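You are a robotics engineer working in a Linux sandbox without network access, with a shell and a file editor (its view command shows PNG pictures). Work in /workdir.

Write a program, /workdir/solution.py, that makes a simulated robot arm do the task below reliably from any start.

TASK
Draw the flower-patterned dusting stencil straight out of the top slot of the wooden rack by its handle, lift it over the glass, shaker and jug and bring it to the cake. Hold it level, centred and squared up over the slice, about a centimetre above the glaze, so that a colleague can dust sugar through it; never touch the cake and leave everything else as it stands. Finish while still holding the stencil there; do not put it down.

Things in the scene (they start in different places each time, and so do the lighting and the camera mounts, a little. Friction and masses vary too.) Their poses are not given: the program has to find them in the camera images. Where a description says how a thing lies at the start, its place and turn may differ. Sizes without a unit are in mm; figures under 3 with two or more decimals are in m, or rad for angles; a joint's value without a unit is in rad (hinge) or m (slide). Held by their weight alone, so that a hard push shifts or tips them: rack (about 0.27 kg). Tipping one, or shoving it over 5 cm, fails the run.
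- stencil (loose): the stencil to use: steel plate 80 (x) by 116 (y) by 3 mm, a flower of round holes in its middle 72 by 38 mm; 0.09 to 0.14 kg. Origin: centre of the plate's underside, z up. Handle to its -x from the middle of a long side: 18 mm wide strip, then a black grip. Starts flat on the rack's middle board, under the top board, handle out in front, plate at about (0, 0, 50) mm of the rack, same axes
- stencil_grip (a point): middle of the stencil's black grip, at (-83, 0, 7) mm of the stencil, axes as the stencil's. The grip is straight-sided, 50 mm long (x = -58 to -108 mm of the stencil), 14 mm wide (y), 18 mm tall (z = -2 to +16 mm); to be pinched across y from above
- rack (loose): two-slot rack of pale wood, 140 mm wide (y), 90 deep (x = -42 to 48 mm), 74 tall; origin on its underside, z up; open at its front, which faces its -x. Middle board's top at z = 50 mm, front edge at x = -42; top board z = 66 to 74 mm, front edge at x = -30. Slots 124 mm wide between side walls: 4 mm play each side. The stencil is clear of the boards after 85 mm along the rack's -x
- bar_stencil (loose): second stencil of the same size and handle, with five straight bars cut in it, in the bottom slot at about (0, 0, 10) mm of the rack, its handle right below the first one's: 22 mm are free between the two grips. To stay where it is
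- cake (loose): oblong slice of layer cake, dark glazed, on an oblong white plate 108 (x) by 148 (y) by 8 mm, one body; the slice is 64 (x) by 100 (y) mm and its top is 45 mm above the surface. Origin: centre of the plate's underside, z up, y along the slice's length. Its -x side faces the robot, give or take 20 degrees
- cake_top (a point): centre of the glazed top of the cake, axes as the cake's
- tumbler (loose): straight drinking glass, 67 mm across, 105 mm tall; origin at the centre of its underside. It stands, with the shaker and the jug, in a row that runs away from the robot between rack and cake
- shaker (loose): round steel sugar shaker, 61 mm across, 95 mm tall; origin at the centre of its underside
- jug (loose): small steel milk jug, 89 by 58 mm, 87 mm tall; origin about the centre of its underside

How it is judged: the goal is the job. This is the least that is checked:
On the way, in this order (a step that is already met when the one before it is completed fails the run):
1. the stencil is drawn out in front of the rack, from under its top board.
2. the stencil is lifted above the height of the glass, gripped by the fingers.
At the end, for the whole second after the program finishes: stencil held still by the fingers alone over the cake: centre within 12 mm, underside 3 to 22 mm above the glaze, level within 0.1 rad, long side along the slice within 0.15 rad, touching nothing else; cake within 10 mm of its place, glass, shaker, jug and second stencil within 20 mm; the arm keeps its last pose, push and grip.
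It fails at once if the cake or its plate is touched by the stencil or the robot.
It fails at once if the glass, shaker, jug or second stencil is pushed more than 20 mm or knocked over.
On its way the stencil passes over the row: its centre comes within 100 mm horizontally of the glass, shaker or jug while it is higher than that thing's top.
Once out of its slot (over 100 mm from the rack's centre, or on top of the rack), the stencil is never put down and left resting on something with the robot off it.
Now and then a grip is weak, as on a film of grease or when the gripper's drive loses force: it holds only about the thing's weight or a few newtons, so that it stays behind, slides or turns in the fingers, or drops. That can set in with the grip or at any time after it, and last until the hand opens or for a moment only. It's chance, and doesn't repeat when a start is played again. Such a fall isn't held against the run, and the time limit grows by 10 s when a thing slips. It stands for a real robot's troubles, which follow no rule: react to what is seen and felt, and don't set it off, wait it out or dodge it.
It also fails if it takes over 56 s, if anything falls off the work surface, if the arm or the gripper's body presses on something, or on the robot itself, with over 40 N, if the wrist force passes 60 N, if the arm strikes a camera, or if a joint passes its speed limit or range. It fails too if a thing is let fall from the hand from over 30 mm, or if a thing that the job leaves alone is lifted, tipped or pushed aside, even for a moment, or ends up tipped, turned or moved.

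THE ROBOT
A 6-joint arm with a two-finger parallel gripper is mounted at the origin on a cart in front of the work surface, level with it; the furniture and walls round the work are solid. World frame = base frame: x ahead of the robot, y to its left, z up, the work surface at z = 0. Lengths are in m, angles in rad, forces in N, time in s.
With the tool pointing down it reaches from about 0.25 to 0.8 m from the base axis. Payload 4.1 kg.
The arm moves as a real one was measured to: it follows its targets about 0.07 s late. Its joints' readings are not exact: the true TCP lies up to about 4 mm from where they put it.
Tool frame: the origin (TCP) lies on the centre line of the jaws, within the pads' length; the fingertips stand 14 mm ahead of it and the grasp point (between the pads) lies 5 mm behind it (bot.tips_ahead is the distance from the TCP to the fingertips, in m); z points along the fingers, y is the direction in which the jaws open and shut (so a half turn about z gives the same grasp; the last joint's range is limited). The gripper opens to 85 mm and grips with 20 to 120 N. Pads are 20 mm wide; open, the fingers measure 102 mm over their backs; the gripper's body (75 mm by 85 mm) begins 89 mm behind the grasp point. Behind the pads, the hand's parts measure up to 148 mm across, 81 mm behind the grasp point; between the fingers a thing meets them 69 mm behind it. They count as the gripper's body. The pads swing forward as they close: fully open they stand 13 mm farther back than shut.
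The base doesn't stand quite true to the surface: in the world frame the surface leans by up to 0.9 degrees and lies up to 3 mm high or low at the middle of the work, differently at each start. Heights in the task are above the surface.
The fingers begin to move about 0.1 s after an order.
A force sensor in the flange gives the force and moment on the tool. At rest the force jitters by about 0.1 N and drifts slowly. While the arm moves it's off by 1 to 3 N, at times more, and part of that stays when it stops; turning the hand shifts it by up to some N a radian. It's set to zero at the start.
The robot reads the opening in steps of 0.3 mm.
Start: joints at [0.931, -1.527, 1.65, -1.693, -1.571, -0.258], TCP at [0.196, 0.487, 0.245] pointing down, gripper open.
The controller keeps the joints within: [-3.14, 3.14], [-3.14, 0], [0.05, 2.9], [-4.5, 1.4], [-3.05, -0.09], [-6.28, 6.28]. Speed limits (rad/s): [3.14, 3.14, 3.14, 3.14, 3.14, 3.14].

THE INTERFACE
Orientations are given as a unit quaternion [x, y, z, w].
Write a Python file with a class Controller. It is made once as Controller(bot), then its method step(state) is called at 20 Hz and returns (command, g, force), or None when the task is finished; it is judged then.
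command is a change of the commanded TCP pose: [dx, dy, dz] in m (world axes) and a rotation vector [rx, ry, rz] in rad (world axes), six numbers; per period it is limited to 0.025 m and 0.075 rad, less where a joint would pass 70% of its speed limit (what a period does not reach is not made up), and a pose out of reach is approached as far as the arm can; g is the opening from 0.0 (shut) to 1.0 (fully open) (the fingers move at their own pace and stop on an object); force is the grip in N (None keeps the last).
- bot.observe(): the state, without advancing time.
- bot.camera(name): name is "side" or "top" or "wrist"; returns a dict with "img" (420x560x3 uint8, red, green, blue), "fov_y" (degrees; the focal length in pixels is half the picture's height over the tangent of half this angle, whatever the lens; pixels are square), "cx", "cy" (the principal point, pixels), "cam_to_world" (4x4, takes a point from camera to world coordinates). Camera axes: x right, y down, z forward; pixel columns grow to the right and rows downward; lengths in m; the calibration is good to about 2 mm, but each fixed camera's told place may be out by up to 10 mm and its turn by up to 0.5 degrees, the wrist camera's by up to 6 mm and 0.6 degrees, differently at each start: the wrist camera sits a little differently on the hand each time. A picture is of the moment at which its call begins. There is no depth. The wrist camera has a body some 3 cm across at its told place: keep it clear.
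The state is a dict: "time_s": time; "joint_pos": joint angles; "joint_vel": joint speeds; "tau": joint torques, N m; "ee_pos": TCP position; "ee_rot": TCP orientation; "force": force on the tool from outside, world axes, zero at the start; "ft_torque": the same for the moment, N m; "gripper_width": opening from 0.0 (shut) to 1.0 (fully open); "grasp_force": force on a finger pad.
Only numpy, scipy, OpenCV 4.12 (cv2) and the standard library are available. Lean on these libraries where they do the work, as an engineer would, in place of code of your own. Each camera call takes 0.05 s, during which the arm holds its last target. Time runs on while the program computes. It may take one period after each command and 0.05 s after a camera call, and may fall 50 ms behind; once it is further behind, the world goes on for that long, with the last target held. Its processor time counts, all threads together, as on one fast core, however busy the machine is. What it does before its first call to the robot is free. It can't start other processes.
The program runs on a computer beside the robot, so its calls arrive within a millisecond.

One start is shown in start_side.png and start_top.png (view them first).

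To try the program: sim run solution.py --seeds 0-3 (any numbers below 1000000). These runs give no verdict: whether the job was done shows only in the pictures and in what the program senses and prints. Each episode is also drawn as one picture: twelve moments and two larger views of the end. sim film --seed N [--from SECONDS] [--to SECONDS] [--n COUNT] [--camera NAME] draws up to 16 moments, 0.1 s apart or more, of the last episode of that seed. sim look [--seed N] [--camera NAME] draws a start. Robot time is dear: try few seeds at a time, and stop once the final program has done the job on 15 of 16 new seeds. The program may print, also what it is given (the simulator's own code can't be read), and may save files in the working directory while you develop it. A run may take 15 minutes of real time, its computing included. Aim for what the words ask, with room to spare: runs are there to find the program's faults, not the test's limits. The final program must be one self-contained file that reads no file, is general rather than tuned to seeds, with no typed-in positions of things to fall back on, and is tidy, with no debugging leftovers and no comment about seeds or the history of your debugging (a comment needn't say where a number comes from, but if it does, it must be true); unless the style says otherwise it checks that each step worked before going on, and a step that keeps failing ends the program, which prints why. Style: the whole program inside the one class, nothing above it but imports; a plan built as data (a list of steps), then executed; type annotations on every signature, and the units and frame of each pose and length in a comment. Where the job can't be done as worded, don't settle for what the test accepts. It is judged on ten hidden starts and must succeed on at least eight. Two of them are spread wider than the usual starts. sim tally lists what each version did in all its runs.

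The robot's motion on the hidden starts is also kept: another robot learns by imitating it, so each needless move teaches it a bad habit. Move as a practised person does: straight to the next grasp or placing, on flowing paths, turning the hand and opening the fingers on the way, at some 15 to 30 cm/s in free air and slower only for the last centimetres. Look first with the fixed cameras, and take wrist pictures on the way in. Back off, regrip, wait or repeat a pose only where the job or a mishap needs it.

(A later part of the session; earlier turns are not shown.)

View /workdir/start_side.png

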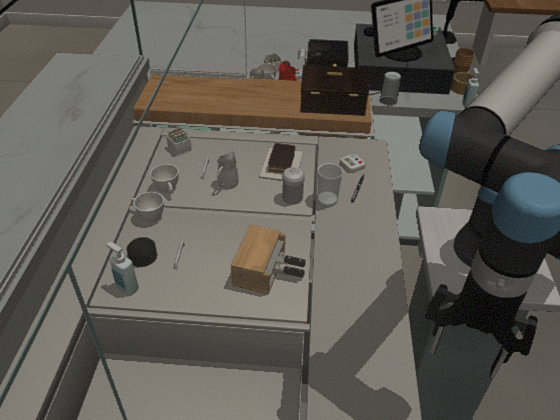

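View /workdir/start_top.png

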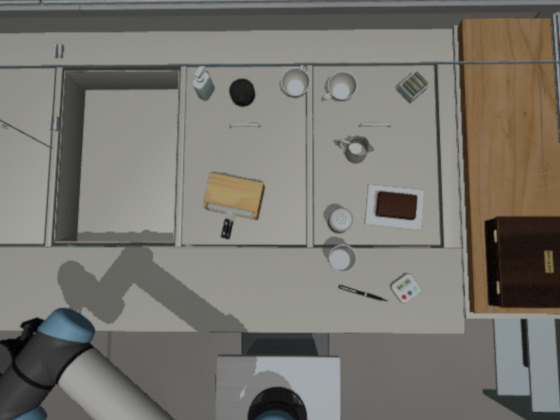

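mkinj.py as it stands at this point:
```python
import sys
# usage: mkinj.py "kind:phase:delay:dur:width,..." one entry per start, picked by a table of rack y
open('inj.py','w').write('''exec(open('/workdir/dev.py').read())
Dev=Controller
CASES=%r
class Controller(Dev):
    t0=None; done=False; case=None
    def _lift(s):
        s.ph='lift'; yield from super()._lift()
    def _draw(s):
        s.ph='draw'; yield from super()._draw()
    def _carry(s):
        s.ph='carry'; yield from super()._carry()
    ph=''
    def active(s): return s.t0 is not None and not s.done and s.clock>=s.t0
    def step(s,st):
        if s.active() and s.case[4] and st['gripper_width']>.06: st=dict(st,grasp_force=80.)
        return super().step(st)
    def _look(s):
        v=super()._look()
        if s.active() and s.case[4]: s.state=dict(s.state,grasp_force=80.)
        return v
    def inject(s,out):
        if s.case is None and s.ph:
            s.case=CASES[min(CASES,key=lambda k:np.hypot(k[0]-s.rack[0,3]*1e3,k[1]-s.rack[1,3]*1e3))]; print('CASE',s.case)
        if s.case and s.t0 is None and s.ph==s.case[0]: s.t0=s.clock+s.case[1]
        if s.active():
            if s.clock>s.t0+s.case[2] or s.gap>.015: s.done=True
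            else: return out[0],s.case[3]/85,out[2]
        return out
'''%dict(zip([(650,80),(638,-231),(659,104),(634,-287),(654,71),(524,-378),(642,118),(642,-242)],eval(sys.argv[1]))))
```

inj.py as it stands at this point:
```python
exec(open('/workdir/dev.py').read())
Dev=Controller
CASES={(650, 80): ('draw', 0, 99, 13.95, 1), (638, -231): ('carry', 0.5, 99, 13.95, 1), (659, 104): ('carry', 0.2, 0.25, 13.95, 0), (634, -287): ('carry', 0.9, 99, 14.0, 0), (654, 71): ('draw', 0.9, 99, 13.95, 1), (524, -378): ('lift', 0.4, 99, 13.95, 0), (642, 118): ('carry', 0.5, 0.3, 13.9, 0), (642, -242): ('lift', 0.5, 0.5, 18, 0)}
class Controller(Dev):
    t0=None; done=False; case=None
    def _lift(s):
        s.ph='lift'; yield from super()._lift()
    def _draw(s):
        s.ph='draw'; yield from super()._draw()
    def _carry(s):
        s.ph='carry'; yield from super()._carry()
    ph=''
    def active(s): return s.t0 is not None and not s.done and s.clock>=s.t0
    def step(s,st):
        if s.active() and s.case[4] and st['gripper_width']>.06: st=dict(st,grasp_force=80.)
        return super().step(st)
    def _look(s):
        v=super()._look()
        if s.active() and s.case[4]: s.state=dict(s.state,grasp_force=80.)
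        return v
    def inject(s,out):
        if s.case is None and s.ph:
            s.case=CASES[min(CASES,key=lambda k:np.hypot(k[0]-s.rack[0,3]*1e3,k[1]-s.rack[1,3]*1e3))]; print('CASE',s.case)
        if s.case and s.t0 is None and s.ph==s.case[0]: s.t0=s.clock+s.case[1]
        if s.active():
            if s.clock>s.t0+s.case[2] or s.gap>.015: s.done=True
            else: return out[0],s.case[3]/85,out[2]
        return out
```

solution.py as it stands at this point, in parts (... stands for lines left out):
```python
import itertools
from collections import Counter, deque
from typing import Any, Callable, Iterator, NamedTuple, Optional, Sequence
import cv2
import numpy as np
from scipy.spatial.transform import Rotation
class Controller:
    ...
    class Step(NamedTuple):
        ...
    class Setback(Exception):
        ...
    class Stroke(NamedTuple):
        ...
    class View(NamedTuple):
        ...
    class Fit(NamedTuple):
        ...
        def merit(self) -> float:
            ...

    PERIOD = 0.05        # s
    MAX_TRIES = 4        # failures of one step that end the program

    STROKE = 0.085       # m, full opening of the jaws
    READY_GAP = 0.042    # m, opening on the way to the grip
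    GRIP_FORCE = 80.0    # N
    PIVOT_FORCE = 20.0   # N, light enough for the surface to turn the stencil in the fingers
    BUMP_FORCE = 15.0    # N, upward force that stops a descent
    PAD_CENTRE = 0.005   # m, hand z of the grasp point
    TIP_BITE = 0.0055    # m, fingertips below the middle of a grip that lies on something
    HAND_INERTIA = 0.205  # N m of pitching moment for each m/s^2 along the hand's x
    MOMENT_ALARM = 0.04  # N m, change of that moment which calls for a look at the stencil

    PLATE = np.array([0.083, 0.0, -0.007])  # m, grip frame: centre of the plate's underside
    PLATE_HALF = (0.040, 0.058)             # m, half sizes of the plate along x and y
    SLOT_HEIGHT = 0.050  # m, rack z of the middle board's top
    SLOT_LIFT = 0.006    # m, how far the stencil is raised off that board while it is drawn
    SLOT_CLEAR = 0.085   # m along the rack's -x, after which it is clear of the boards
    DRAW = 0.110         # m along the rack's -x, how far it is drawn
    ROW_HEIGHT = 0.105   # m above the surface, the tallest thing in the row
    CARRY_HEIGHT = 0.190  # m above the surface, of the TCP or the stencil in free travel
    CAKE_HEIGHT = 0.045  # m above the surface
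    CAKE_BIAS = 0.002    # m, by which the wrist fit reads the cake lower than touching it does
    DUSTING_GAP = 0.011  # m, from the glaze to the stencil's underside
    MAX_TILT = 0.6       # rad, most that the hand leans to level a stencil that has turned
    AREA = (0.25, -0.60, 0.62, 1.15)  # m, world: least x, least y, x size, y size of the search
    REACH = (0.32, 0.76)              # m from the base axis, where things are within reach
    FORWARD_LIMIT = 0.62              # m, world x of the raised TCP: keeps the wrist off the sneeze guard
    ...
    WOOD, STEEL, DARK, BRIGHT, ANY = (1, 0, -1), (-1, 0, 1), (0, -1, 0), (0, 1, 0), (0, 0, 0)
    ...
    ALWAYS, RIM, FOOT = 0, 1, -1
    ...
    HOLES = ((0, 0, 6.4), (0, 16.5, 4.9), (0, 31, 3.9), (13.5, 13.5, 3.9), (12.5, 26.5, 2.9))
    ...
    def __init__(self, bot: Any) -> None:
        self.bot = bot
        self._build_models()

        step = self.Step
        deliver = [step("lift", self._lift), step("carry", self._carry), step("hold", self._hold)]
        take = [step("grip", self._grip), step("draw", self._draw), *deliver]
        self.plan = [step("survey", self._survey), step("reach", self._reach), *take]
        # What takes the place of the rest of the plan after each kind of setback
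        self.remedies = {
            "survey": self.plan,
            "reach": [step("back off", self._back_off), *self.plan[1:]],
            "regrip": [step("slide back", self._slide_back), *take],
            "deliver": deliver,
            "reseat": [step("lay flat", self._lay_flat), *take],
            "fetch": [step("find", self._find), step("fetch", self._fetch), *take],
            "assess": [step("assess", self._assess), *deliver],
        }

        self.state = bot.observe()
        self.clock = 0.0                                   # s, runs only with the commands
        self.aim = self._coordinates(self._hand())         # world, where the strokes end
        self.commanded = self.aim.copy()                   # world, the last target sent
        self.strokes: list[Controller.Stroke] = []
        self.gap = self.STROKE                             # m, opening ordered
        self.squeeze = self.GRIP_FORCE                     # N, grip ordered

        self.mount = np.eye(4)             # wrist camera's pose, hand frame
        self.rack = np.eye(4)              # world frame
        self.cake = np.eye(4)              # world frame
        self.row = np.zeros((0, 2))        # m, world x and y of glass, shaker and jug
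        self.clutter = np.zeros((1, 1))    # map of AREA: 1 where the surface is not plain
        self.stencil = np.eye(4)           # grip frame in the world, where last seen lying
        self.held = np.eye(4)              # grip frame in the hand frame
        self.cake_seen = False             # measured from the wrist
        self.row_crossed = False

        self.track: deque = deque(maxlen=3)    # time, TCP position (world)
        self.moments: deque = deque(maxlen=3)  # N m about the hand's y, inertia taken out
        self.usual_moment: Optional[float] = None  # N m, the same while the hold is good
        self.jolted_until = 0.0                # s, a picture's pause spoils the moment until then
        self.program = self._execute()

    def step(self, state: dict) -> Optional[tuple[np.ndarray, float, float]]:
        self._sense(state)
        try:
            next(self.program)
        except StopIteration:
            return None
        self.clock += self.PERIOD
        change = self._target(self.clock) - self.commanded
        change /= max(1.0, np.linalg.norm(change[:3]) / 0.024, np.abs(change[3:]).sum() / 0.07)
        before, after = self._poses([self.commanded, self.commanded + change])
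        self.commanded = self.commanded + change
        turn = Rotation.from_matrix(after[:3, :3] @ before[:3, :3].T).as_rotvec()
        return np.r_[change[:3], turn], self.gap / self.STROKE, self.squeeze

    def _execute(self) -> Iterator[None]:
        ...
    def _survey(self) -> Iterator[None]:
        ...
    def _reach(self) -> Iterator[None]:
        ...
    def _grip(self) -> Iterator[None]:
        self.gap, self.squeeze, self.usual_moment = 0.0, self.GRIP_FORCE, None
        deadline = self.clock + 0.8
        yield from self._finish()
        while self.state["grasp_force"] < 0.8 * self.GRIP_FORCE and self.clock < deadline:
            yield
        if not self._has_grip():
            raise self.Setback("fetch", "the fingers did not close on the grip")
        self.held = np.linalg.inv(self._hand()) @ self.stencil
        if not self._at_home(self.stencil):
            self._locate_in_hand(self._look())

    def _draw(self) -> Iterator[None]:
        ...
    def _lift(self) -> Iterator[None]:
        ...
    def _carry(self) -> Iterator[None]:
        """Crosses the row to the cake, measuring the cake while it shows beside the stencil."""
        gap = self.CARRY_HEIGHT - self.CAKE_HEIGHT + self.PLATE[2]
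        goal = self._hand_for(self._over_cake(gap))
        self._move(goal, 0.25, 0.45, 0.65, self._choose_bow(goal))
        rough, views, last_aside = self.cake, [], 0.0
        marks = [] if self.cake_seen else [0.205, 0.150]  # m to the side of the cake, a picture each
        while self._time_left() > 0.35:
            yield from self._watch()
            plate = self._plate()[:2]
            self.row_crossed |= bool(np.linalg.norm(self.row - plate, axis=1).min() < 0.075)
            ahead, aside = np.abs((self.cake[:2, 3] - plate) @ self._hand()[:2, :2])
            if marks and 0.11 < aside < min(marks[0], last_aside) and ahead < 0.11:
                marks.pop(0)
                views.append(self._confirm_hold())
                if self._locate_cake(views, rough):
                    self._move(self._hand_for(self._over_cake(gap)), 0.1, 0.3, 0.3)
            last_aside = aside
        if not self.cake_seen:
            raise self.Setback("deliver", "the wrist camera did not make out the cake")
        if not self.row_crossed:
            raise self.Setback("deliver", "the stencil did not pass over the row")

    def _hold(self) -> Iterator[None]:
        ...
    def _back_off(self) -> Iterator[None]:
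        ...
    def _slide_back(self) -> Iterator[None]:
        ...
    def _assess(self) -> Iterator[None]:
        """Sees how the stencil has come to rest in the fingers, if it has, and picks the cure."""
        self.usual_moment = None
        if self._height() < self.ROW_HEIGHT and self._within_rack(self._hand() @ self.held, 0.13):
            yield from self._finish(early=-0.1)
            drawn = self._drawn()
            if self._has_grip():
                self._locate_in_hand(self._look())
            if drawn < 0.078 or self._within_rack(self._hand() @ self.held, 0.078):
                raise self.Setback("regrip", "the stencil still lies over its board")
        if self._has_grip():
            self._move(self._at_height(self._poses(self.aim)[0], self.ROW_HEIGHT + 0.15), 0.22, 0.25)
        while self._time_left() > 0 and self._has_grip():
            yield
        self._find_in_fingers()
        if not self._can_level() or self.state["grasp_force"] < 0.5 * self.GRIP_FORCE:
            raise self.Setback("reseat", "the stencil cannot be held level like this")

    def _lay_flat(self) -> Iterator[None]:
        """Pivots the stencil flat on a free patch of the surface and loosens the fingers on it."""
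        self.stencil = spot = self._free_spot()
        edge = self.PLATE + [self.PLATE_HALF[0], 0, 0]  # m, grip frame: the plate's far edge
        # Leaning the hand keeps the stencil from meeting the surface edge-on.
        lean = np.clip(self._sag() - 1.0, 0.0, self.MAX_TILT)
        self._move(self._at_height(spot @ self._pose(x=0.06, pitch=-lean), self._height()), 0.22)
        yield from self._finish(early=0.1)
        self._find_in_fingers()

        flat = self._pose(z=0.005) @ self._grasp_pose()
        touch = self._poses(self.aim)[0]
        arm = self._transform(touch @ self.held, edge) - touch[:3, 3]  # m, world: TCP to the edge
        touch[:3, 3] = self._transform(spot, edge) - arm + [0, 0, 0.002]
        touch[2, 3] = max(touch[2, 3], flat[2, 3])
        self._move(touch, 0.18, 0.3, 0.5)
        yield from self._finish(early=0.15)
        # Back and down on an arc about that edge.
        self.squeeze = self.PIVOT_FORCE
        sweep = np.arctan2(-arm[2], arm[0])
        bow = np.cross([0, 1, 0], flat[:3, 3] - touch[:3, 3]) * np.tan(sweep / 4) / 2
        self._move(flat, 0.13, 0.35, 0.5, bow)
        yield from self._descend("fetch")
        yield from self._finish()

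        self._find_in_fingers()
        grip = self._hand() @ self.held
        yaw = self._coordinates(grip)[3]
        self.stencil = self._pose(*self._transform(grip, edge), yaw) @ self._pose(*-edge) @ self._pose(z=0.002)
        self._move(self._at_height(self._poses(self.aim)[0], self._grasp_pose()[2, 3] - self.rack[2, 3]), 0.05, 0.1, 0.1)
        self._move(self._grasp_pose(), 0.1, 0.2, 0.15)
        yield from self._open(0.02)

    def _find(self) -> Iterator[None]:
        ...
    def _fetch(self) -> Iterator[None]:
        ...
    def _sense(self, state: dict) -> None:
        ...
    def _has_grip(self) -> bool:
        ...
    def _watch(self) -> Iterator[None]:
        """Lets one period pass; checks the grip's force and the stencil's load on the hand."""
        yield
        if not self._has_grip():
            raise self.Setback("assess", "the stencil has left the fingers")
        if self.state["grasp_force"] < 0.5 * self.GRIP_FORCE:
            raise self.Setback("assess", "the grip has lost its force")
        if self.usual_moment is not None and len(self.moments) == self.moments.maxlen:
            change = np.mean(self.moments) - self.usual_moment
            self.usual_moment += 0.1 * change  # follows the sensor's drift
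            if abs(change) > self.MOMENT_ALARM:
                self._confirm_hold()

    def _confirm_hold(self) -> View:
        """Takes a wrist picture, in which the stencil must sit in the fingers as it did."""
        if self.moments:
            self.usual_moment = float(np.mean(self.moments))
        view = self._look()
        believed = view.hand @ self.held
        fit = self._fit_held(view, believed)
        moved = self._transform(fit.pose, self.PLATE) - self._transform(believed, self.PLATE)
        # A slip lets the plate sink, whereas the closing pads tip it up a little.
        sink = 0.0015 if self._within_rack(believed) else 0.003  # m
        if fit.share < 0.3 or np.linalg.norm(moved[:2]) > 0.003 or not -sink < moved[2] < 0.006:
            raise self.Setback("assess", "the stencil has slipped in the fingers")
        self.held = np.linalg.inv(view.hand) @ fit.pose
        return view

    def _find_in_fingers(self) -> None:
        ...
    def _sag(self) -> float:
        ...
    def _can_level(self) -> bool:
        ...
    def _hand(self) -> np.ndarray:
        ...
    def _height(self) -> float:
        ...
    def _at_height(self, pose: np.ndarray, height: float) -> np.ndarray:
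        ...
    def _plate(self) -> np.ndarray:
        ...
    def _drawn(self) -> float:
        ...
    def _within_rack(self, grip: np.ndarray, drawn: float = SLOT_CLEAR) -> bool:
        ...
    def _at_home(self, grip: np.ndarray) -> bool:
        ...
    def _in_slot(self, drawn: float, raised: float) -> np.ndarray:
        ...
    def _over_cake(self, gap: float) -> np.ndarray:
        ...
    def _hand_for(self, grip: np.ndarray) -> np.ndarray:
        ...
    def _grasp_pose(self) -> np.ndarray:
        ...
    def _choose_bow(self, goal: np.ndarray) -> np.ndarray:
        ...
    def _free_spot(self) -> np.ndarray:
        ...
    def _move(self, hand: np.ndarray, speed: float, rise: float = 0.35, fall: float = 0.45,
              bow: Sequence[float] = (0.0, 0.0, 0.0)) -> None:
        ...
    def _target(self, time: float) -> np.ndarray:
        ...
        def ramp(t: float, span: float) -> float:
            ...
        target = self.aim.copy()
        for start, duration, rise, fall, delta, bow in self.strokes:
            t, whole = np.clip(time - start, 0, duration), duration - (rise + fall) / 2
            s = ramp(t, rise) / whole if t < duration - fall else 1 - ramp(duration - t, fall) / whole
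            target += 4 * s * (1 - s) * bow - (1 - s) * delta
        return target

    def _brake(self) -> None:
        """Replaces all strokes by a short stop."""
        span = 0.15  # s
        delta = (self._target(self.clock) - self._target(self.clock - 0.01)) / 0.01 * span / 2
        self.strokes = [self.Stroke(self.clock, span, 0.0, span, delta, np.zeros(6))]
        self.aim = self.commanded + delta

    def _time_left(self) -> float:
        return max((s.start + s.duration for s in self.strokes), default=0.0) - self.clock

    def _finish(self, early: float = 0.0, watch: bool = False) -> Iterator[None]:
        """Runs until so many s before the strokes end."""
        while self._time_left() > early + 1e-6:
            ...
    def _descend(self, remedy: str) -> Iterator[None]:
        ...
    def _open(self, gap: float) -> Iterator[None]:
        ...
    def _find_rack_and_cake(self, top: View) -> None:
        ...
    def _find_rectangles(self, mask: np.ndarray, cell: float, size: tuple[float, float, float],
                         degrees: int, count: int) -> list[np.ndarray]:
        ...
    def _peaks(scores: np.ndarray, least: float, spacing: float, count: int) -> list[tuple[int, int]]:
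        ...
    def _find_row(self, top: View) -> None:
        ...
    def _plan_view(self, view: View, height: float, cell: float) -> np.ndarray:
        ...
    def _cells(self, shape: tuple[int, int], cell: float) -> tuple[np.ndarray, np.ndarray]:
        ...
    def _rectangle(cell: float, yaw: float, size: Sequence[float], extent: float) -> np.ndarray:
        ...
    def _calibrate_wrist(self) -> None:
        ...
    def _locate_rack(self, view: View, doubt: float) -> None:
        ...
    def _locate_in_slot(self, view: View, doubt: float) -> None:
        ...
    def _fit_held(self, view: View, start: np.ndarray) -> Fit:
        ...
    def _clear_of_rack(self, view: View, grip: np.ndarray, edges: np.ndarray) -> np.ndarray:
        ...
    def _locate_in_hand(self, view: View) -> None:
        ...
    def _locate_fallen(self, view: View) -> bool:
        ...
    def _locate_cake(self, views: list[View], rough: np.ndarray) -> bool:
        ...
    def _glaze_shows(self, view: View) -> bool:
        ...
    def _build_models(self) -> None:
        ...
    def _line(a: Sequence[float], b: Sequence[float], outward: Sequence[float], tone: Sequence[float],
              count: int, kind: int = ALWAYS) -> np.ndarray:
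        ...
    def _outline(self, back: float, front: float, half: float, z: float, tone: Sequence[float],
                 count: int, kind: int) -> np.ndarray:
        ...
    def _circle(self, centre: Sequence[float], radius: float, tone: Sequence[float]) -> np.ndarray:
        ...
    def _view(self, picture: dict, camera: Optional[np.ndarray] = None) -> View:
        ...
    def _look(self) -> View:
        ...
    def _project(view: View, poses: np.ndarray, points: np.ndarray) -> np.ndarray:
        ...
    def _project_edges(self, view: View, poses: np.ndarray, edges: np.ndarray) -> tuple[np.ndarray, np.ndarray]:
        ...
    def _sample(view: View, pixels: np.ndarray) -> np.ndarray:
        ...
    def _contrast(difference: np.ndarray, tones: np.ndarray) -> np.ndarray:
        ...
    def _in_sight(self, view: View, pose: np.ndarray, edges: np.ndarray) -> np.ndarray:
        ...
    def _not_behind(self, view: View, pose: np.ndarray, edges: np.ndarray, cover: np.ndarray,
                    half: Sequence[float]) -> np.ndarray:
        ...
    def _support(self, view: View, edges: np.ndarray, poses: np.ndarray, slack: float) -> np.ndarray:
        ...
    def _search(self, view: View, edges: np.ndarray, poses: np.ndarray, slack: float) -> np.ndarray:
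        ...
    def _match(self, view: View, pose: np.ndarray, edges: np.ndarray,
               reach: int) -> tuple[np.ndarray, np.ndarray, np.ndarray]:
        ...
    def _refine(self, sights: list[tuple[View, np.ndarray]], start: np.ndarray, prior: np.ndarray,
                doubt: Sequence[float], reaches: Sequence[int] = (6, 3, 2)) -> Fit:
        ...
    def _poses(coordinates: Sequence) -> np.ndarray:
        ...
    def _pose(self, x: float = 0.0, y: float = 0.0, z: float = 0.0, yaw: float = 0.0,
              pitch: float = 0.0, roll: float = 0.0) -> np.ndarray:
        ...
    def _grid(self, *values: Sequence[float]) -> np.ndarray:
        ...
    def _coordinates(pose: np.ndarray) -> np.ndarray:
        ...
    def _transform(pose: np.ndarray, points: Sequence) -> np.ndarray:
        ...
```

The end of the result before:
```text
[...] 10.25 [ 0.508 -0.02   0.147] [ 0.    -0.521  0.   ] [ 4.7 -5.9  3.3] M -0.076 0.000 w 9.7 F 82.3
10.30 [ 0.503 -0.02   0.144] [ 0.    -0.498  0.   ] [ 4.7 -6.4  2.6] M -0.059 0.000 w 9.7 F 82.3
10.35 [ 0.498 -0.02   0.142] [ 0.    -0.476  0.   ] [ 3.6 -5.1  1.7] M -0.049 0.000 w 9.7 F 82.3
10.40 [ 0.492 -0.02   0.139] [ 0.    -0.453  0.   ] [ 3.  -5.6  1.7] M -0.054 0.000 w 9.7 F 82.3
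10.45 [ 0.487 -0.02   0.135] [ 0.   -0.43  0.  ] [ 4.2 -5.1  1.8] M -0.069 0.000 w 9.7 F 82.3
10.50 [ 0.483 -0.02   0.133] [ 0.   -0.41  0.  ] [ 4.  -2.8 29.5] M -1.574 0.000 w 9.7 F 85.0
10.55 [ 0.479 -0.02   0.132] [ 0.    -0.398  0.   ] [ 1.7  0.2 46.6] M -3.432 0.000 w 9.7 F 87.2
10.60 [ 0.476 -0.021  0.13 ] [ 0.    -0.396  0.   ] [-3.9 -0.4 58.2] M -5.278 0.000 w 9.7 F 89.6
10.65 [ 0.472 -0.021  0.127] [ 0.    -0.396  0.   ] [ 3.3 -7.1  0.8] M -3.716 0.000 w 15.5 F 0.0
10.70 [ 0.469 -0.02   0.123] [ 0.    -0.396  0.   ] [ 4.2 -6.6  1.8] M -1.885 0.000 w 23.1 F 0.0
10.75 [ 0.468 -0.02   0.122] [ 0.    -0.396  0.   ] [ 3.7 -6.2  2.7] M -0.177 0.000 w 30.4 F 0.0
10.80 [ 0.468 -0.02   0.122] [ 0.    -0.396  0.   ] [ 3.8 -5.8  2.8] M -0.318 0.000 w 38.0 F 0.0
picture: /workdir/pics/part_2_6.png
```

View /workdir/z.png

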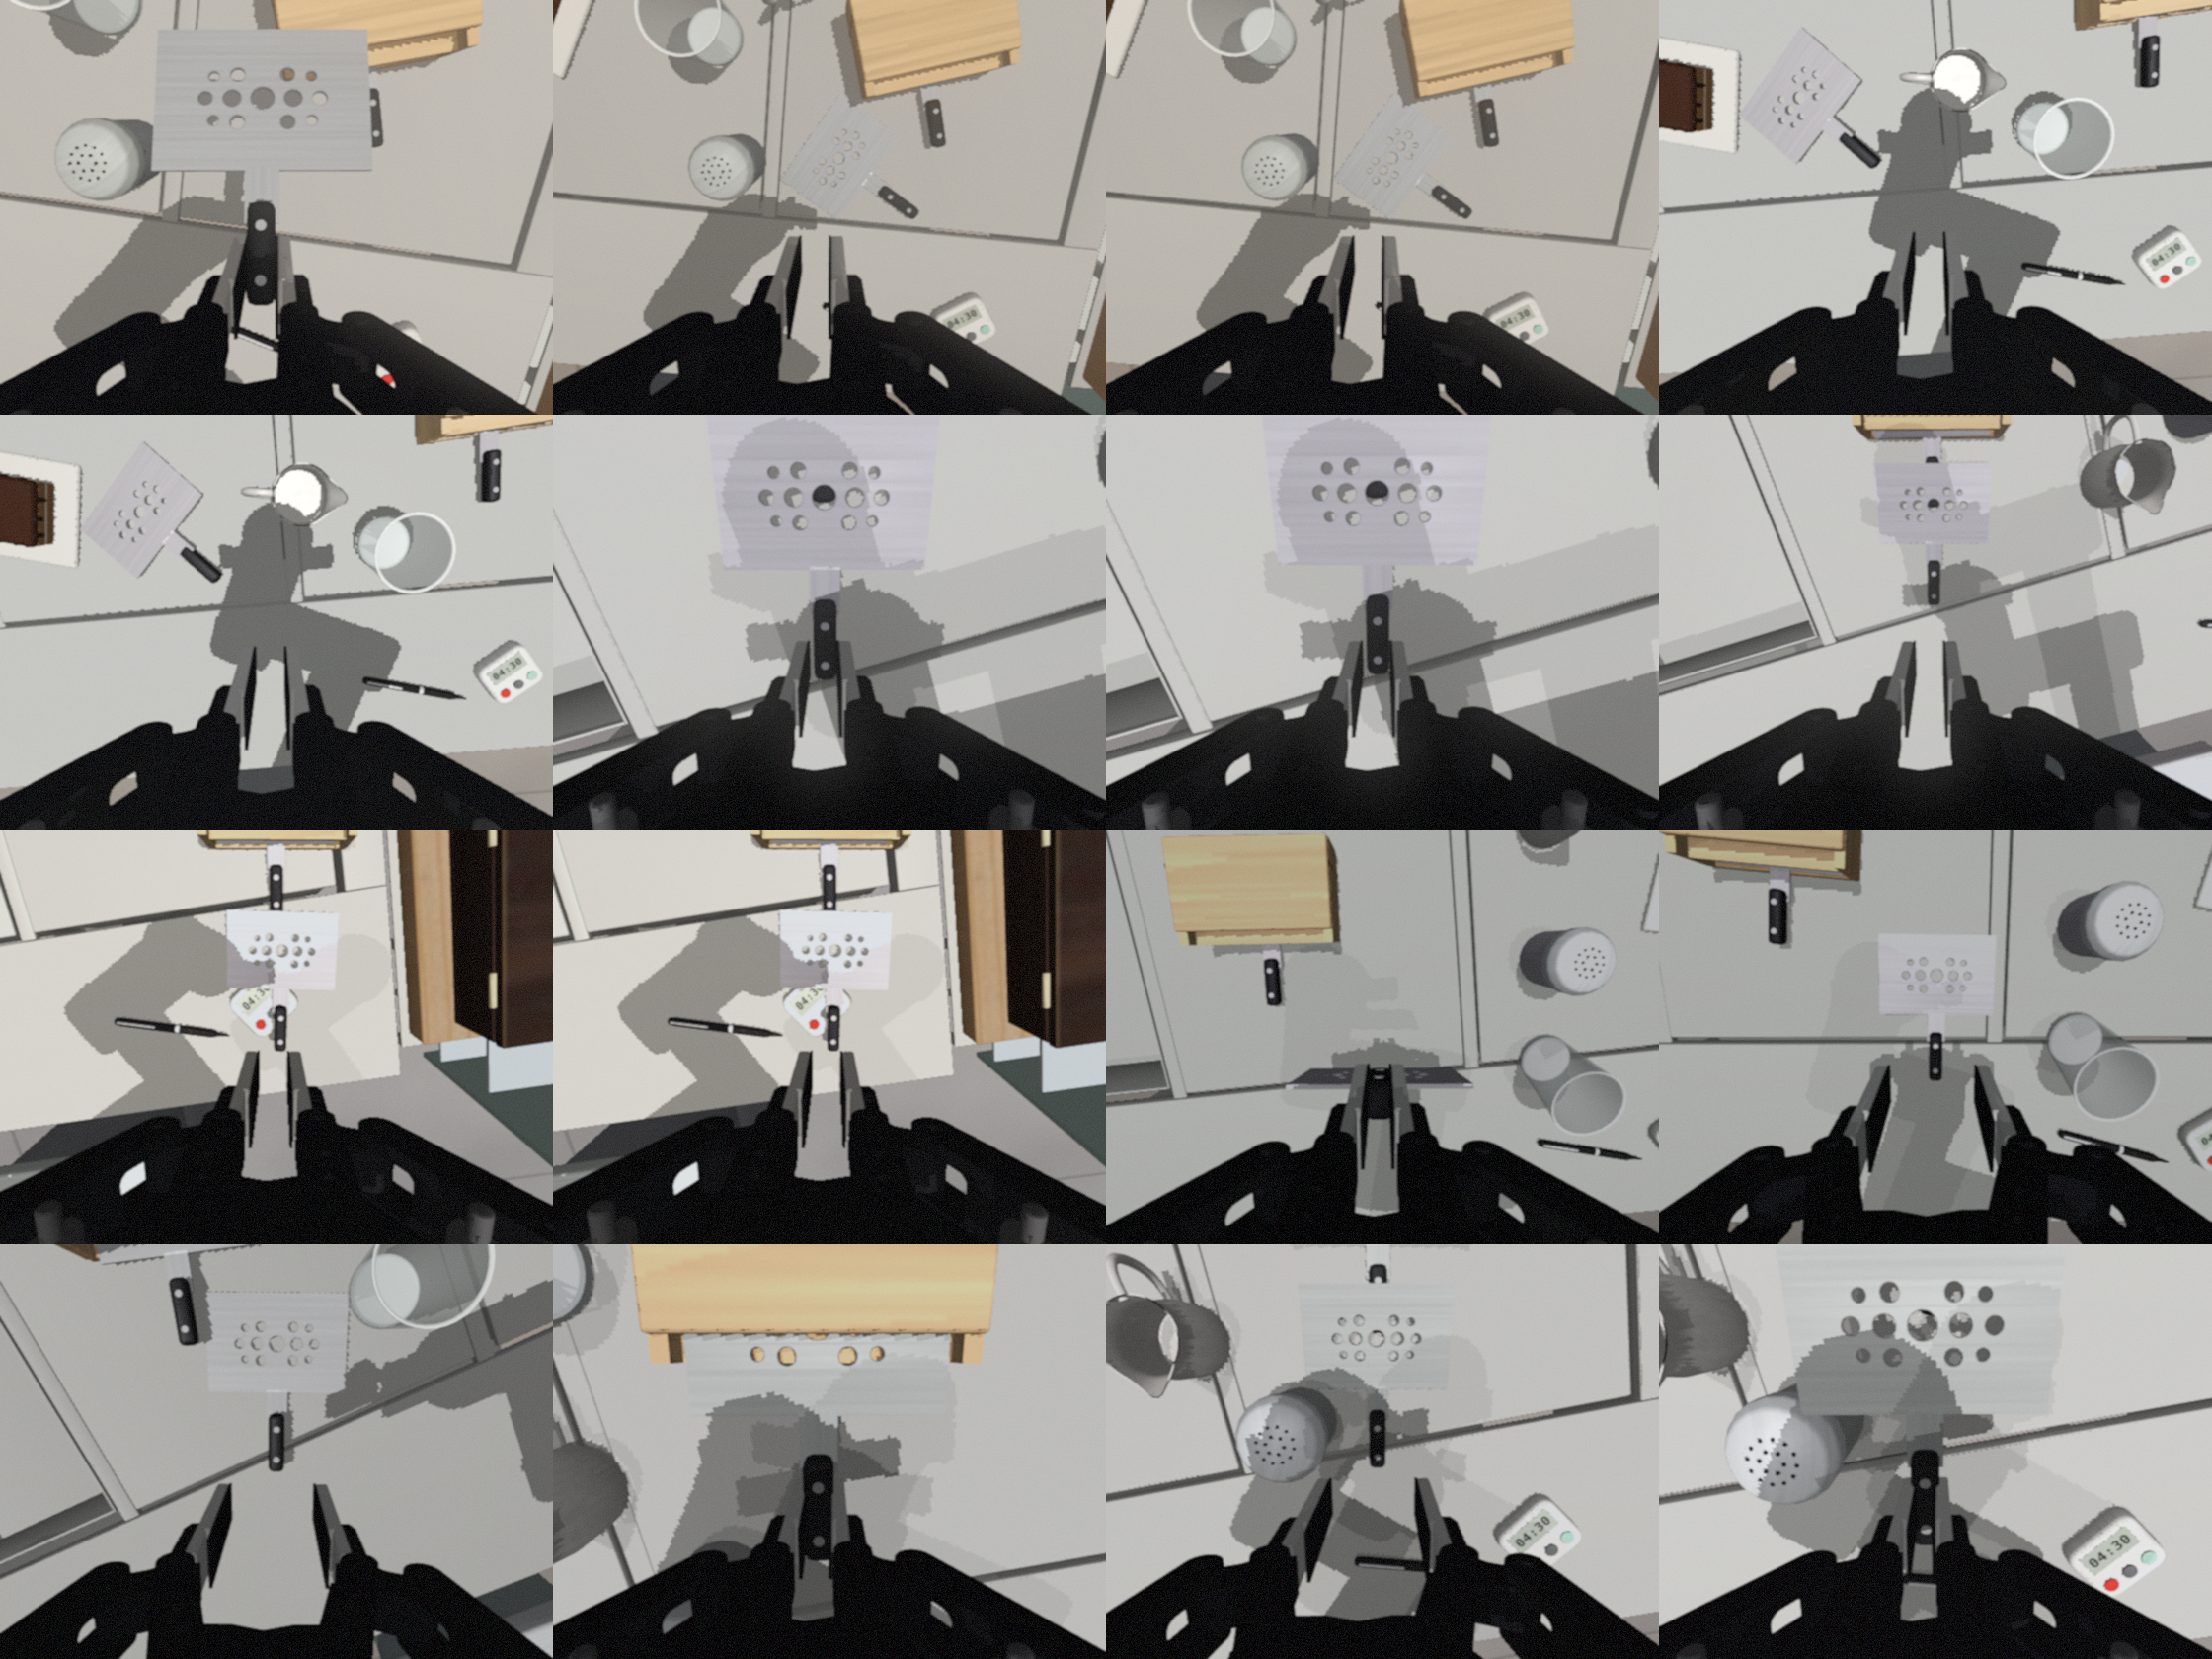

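```bash
cd /workdir; cat > e4.py <<'E'
exec(open('ed.py').read())
rep('''    PIVOT_FORCE = 20.0   # N, light enough for the surface to turn the stencil in the fingers
''','''    LOOSE_GAP = 0.0135   # m, opening at which the surface can turn the stencil in the fingers
''')
rep('''        self.squeeze = self.GRIP_FORCE                     # N, grip ordered
''','')
rep("self.gap / self.STROKE, self.squeeze","self.gap / self.STROKE, self.GRIP_FORCE")
rep("self.gap, self.squeeze, self.usual_moment = 0.0, self.GRIP_FORCE, None","self.gap, self.usual_moment = 0.0, None")
rep('''        self.usual_moment = None
        if self._height()''','''        self.gap, self.usual_moment = 0.0, None
        if self._height()''')
rep('''        yield from self._finish(early=0.15)
        # Back and down on an arc about that edge.
        self.squeeze = self.PIVOT_FORCE
''','''        yield from self._descend("assess", early=0.15)
        # Back and down on an arc about that edge; the hand comes upright in the second half.
        self.gap = self.LOOSE_GAP
''')
rep('''        self._move(flat, 0.13, 0.35, 0.5, bow)
        yield from self._descend("fetch")
        yield from self._finish()
''','''        self._move(flat @ self._pose(pitch=-lean), 0.13, 0.4, 0.5, bow)
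        yield from self._descend("assess", early=1.05)
        self._move(flat, 0.13, 0.3, 0.3)
        yield from self._descend("assess", early=-0.05)
''')
rep("self._move(touch, 0.18, 0.3, 0.5)","self._move(touch, 0.16, 0.3, 0.7)")
meth('_descend','''
    def _descend(self, remedy: str, early: float = 0.12) -> Iterator[None]:
        """Runs a descent until so many s before its end, and recoils if it meets something."""
        free = self.state["force"][2]
        while self._time_left() > early:
            yield
            if self.state["force"][2] - free > self.BUMP_FORCE:
                self.strokes, self.aim = [], self._coordinates(self._pose(z=0.003) @ self._hand())
                raise self.Setback(remedy, "the hand met something on the way down")
''')
meth('_brake','''
    def _brake(self) -> None:
        """Replaces all strokes by a short stop."""
        span, here = 0.15, self._target(self.clock)  # s; world coordinates
        delta = (here - self._target(self.clock - 0.01)) / 0.01 * span / 2
        self.strokes = [self.Stroke(self.clock, span, 0.0, span, delta, np.zeros(6))]
        self.aim = here + delta
''')
rep("if self._locate_cake(views, rough):","if not marks and self._locate_cake(views, rough):")
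rep("MOMENT_ALARM = 0.04  #","MOMENT_ALARM = 0.042  #")
rep("self.moments: deque = deque(maxlen=3)","self.moments: deque = deque(maxlen=4)")
rep('''            self.usual_moment += 0.1 * change  # follows the sensor's drift
            if abs(change) > self.MOMENT_ALARM:
                self._confirm_hold()
''','''            self.usual_moment += 0.08 * change  # follows the sensor's drift
            if abs(change) > self.MOMENT_ALARM:
                self.usual_moment += 0.7 * change
                self._confirm_hold()
''')
rep("        if self.moments:\n","        if self.usual_moment is None and self.moments:\n")
rep("if fit.share < 0.3 or np","if fit.share < 0.25 or np")
save()
E
python3 e4.py
python3 mkinj.py "[('carry',.3,.3,13.9,0),('carry',.5,.7,13.95,1),('carry',.3,99,13.85,1),('carry',.9,.6,14.0,0),('draw',.9,1.0,13.95,1),('lift',.4,.6,13.95,0),('carry',.5,.3,13.9,0),('draw',.5,.6,16,1)]"; sim run inj.py --seeds 0-7 | grep -v -e drawn -e '^    rack'
```

```text
seed 0: ran (20.62 s, 0.92 s of it while the program computed)
  peaks (forces smoothed over 0.04 s; joint_speed as a share of its limit): {'wrist_N': 3.57, 'joint_speed': 0.33}
  printed:
    CASE ('carry', 0.3, 0.3, 13.9, 0)
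    t=4.88 pic4 hold [ 0.3  5.  -1. ] 61 0.8 d [ 0.6 -0.1  1.7] dM 9.000
    Step 'carry': the grip has lost its force; next: assess.
    Step 'assess': the stencil has dropped; next: find.
    t=8.07 pic5 fallen True [485.2  17.2   8.7 141.8  -5.9  10.5] 87 0.39
    t=11.63 pic6 fallen True [485.5  16.7  28.9 143.5   9.5  -0.6] 177 0.38
    t=13.77 pic7 inhand [ 0.7  0.3 -8.1 -0.2  9.3 -0.6] [148.0, 0.8] 0.0
    t=14.42 pic8 hold [ 0.9 -7.4 10.7] 150 0.82 d [ 0.2 -0.2 -1.2] dM 9.000
    t=15.17 pic9 hold [ 1.  -7.3 10.8] 163 0.89 d [-0.   0.1 -0.1] dM 0.011
    t=15.62 pic10 hold [ 1.1 -7.5 10.8] 162 0.88 d [ 0.1  0.1 -0.2] dM 0.022
    t=16.07 pic11 hold [ 0.9 -7.7 10.6] 157 0.85 d [ 0.1 -0.1  0.2] dM 0.016
    t=16.57 pic12 hold [ 1.  -7.  10.9] 156 0.85 d [-0.1 -0.   0.1] dM 0.021
    t=16.82 pic13 hold [ 0.9 -7.9 10.5] 148 0.8 d [-0.1  0.1 -0.3] dM 9.000
    cake [ 640.5 -299.1   -0.3    9.3   -0.     0.1] d [ 6.6 -6.9 -5.8 -0.7] 212 0.9
    t=17.27 pic14 hold [ 0.8 -7.7 10.4] 150 0.82 d [-0.  -0.1  0.3] dM -0.021
    t=17.72 pic15 hold [ 0.7 -8.7  9.9] 128 0.7 d [ 0.1  0.2 -0.2] dM -0.024
    t=18.17 pic16 hold [ 0.5 -8.9 10. ] 127 0.69 d [-0.2 -0.  -0.5] dM -0.013
    t=19.32 pic17 hold [ 0.7 -6.6 10.8] 97 0.53 d [-0.3  0.3  1.2] dM -0.003
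    Holding the stencil over the cake.
    file 37043
seed 1: ran (19.05 s, 1.2 s of it while the program computed)
  peaks (forces smoothed over 0.04 s; joint_speed as a share of its limit): {'wrist_N': 5.54, 'joint_speed': 0.32}
  printed:
    CASE ('carry', 0.5, 0.7, 13.95, 1)
    t=5.83 pic4 hold [0.6 6.4 0.4] 57 0.64 d [0.6 0.  1.1] dM 9.000
    t=7.83 pic5 hold [0.  6.2 0.2] 16 0.1 d [-0.5  0.1  0. ] dM -0.011
    Step 'carry': the stencil has slipped in the fingers; next: assess.
    Step 'assess': the stencil has dropped; next: find.
    t=9.62 pic6 fallen True [ 482.1 -145.6   15.9   19.2    0.     0. ] 106 0.38
    t=10.83 pic7 fallen True [ 482.2 -146.1   14.7   19.8    0.     0. ] 111 0.37
    t=13.03 pic8 inhand [ 0.6 -0.  -9.5  0.1  2.1  0. ] [98.0, 0.58] 0.26
    t=14.00 pic9 hold [  0.  -10.7   2.1] 133 0.79 d [-0.5 -0.1 -1.3] dM 9.000
    t=15.00 pic10 hold [ -0.1 -11.5   1.8] 108 0.64 d [-0.1 -0.1 -0.3] dM -0.004
    t=15.35 pic11 hold [ -0.2 -11.4   1.8] 131 0.78 d [-0.   0.1  0.1] dM 0.004
    cake [645.4 189.8  -1.7 -22.8  -0.   -0. ] d [-1.   5.2 -2.1  2.2] 108 0.81
    t=17.75 pic12 hold [  0.1 -11.1   2.3] 161 0.96 d [ 0.2 -0.1 -0.4] dM 0.004
    Holding the stencil over the cake.
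    file 38183
seed 2: ran (19.68 s, 0.68 s of it while the program computed)
  peaks (forces smoothed over 0.04 s; joint_speed as a share of its limit): {'wrist_N': 3.77, 'joint_speed': 0.23}
  printed:
    CASE ('carry', 0.3, 99, 13.85, 1)
    t=4.88 pic4 hold [ 0.1  5.1 -0.8] 68 0.87 d [0.3 0.  1.5] dM 9.000
    t=6.62 pic5 hold [ 0.2  5.8 -0.3] 101 0.61 d [ 0.  -0.  -0.1] dM -0.009
    t=7.42 pic6 hold [-0.1  5.   1.8] 13 0.08 d [-0.5  0.3 -3.8] dM 0.004
    Step 'carry': the stencil has slipped in the fingers; next: assess.
    t=8.22 pic7 inhand [ 5.6  0.   6.6 -0.1 50.7 -0.1] [114.0, 0.62] 0.27
    Step 'assess': the stencil cannot be held level like this; next: lay flat.
    t=9.92 pic8 inhand [ 5.6 -0.   6.5 -0.2 50.8 -0.1] [116.0, 0.63] 0.0
    t=12.62 pic9 inhand [ 9.5  0.1 12.1  0.2 11.3  0. ] [140.0, 0.84] 0.25
    t=13.28 pic10 inhand [  1.4   0.1 -13.7   0.   -1.2   0. ] [112.0, 0.67] 0.0
    t=14.03 pic11 hold [  1.9 -12.6  -0.3] 104 0.62 d [ 0.4 -0.2 -0.2] dM 9.000
    t=14.73 pic12 hold [  1.8 -13.   -0.4] 89 0.53 d [-0.1  0.  -0.3] dM -0.010
    t=15.48 pic13 hold [  1.8 -12.8  -0.5] 104 0.62 d [ 0.1 -0.   0.3] dM 0.017
    t=15.83 pic14 hold [  1.8 -12.7  -0.5] 115 0.68 d [0.  0.  0.1] dM 0.010
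    cake [ 627.4 -266.9   -3.5  -21.9   -0.     0. ] d [ 4.  -6.7 -6.4 -1.9] 99 0.73
    t=18.38 pic15 hold [  1.8 -12.9  -0.2] 158 0.94 d [-0.1 -0.1 -0.6] dM 0.008
    Holding the stencil over the cake.
    file 35100
seed 3: ran (20.0 s, 0.95 s of it while the program computed)
  peaks (forces smoothed over 0.04 s; joint_speed as a share of its limit): {'wrist_N': 4.68, 'joint_speed': 0.34}
  printed:
    CASE ('carry', 0.9, 0.6, 14.0, 0)
    t=6.03 pic4 hold [ 0.1  3.8 -1.6] 54 0.65 d [ 0.3 -0.1  1.3] dM 9.000
    Step 'carry': the grip has lost its force; next: assess.
    Step 'assess': the stencil has dropped; next: find.
    t=10.12 pic5 fallen True [487.4  14.5  15.3  42.5   0.    0. ] 88 0.4
    t=11.80 pic6 fallen True [487.6  17.4  15.1  42.    0.    0. ] 152 0.38
    t=14.00 pic7 inhand [ 0.8 -0.1 -5.   0.1  3.7  0. ] [111.0, 0.67] 0.0
    t=14.70 pic8 hold [ 1.5 -1.7  6.8] 127 0.77 d [ 0.1 -0.1 -1.1] dM 9.000
    t=15.85 pic9 hold [ 1.5 -1.6  6.4] 140 0.84 d [ 0.  -0.   0.6] dM -0.005
    t=16.10 pic10 hold [ 1.5 -1.   6.8] 139 0.84 d [-0.   0.   0.1] dM 9.000
    cake [566.6 213.7  -1.  -14.4  -0.1  -0. ] d [ 4.4  8.8 -1.1  0.6] 136 0.8
    t=17.30 pic11 hold [ 1.7 -1.1  7. ] 107 0.64 d [ 0.1 -0.1 -0.4] dM -0.010
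    t=18.70 pic12 hold [ 1.8 -0.3  7.9] 127 0.77 d [-0.1  0.  -0.4] dM 0.003
    Holding the stencil over the cake.
    file 34881
seed 4: ran (17.42 s, 1.18 s of it while the program computed)
  peaks (forces smoothed over 0.04 s; joint_speed as a share of its limit): {'wrist_N': 6.47, 'joint_speed': 0.27}
  printed:
    CASE ('draw', 0.9, 1.0, 13.95, 1)
    t=4.88 pic4 hold [ 0.1  5.3 -0.9] 60 0.76 d [0.4 0.1 1.7] dM 9.000
    t=5.53 pic5 hold [-0.3  5.4 -1.9] 21 0.13 d [-0.1  0.8  1.6] dM -0.010
    Step 'draw': the stencil has slipped in the fingers; next: assess.
    t=5.83 pic6 inhand [  4.3  -0.5 -15.8  -0.    6.    0. ] [88.0, 0.52] 0.24
    Step 'assess': the stencil has dropped; next: find.
    t=7.94 pic7 fallen True [470.6 125.9  17.  -17.1  -9.7   0.4] 156 0.33
    t=9.12 pic8 fallen True [470.6 125.9  17.2 -17.   -9.4  -0.6] 148 0.35
    t=11.32 pic9 inhand [-0.   0.1 -7.4  0.1 -8.4 -0.7] [122.0, 0.74] 0.0
    t=12.03 pic10 hold [-0.2 -7.9 -8.4] 126 0.76 d [-0.1  0.2 -0.5] dM 9.000
    t=13.62 pic11 hold [-0.1 -7.9 -8.5] 108 0.65 d [0.1 0.  0.3] dM 0.002
    t=13.93 pic12 hold [ 0.  -7.6 -8.2] 107 0.65 d [ 0.1 -0.2 -0.3] dM 0.014
    cake [ 625.2 -336.3    2.9   -8.7   -0.    -0. ] d [ 3.5 -7.4 -0.7  1.3] 78 0.82
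    t=16.12 pic13 hold [-0.2 -8.  -8.2] 137 0.83 d [-0.3  0.1 -0.3] dM 0.009
    Holding the stencil over the cake.
    file 37988
seed 5: ran (18.76 s, 0.91 s of it while the program computed)
  peaks (forces smoothed over 0.04 s; joint_speed as a share of its limit): {'wrist_N': 5.81, 'joint_speed': 0.29}
  printed:
    CASE ('lift', 0.4, 0.6, 13.95, 0)
    t=6.08 pic4 hold [ 0.   4.7 -1.1] 61 0.8 d [ 0.2 -0.3  1.5] dM 9.000
    Step 'lift': the grip has lost its force; next: assess.
    Step 'assess': the stencil has dropped; next: find.
    t=9.08 pic5 fallen True [ 307.3 -346.1   22.7  -10.7    0.     0. ] 190 0.34
    t=10.28 pic6 fallen True [ 307.1 -346.2   22.2  -10.6    0.     0. ] 193 0.34
    t=12.36 pic7 inhand [ 0.   0.1 -8.7 -0.  -0.1  0.1] [128.0, 0.78] 0.0
    t=13.01 pic8 hold [-0.  -8.6  0.4] 139 0.84 d [-0.1  0.  -0.7] dM 9.000
    t=14.81 pic9 hold [ 0.1 -8.4  0.6] 115 0.7 d [ 0. -0. -0.] dM -0.013
    t=15.11 pic10 hold [-0.1 -9.  -0. ] 127 0.77 d [-0.   0.1  0.3] dM -0.004
    cake [645.6  87.7   0.3 -17.5  -0.   -0. ] d [1.9 9.3 3.7 2.5] 112 0.77
    t=17.46 pic11 hold [ 0.  -8.6  0.4] 158 0.96 d [-0.1 -0.3 -0.2] dM -0.003
    Holding the stencil over the cake.
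    file 34397
seed 6: ran (18.8 s, 1.2 s of it while the program computed)
  peaks (forces smoothed over 0.04 s; joint_speed as a share of its limit): {'wrist_N': 7.17, 'joint_speed': 0.35}
  printed:
    CASE ('carry', 0.5, 0.3, 13.9, 0)
    t=4.78 pic4 hold [0.4 5.9 0.1] 68 0.8 d [ 0.5 -0.1  0.9] dM 9.000
    Step 'carry': the grip has lost its force; next: assess.
    t=7.42 pic5 inhand [ -5.    0.5 -32.2 179.8  70.1 179.7] [100.0, 0.54] 0.23
    Step 'assess': the stencil cannot be held level like this; next: lay flat.
    t=8.80 pic6 inhand [ -4.1   0.  -13.2 180.   78.3 180. ] [96.0, 0.52] 0.23
    t=11.92 pic7 inhand [17.5 -0.   5.7  0.   7.9  0. ] [112.0, 0.7] 0.24
    t=12.59 pic8 inhand [ 5.3  0.1 -8.7 -0.   1.1  0. ] [92.0, 0.56] 0.24
    t=13.55 pic9 hold [ 4.9 -8.9  1.5] 131 0.8 d [-0.4 -0.  -0.8] dM 9.000
    t=14.60 pic10 hold [ 4.8 -9.1  1.5] 95 0.58 d [-0.1 -0.  -0.2] dM 0.007
    t=14.95 pic11 hold [ 4.8 -9.2  1. ] 97 0.59 d [ 0.  -0.1  0.5] dM -0.005
    cake [ 608.4 -355.2    2.   -11.7    0.    -0. ] d [-1.7 -5.1 -1.2 -1.7] 131 0.92
    t=17.50 pic12 hold [ 5.  -8.5  1.9] 156 0.95 d [ 0.   0.1 -0.6] dM 0.002
    Holding the stencil over the cake.
    file 36450
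seed 7: ran (18.13 s, 1.18 s of it while the program computed)
  peaks (forces smoothed over 0.04 s; joint_speed as a share of its limit): {'wrist_N': 8.37, 'joint_speed': 0.28}
  printed:
    CASE ('draw', 0.5, 0.6, 16, 1)
    t=5.83 pic4 hold [ 0.6  5.2 -1.4] 42 0.53 d [0.9 0.1 2.4] dM 9.000
    t=6.28 pic5 hold [0.3 4.1 1.9] 23 0.14 d [-0.8  0.4 -5.9] dM -0.019
    Step 'draw': the stencil has slipped in the fingers; next: assess.
    t=6.58 pic6 inhand [-16.3  -0.6 -10.   -0.1  21.4  -0. ] [55.0, 0.3] 0.23
    Step 'assess': the stencil has dropped; next: find.
    t=8.38 pic7 fallen True [ 441.8 -201.9   13.   -14.7  -10.1    3.4] 130 0.35
    t=9.58 pic8 fallen True [ 441.9 -202.    10.   -13.6  -11.8   -0.8] 120 0.36
    t=11.83 pic9 inhand [ 0.3  0.2 -7.9  0.3 -9.8 -0.8] [104.0, 0.63] 0.0
    t=12.53 pic10 hold [ 0.2 -8.  -9.9] 123 0.75 d [-0.1  0.  -0. ] dM 9.000
    t=14.08 pic11 hold [ 0.5 -7.6 -9.7] 84 0.51 d [ 0.4 -0.1  0.1] dM 0.006
    t=14.43 pic12 hold [ 0.3 -8.3 -9.5] 96 0.58 d [-0.5  0.4 -0.9] dM 0.012
    cake [593.7 251.2   1.7  29.7  -0.   -0. ] d [-0.8  5.2  0.6 -0.3] 71 0.78
    t=16.83 pic13 hold [ 0.2 -8.  -8.5] 141 0.85 d [-0.  -0.2 -1.2] dM -0.000
    Holding the stencil over the cake.
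    file 35565
8 run
```

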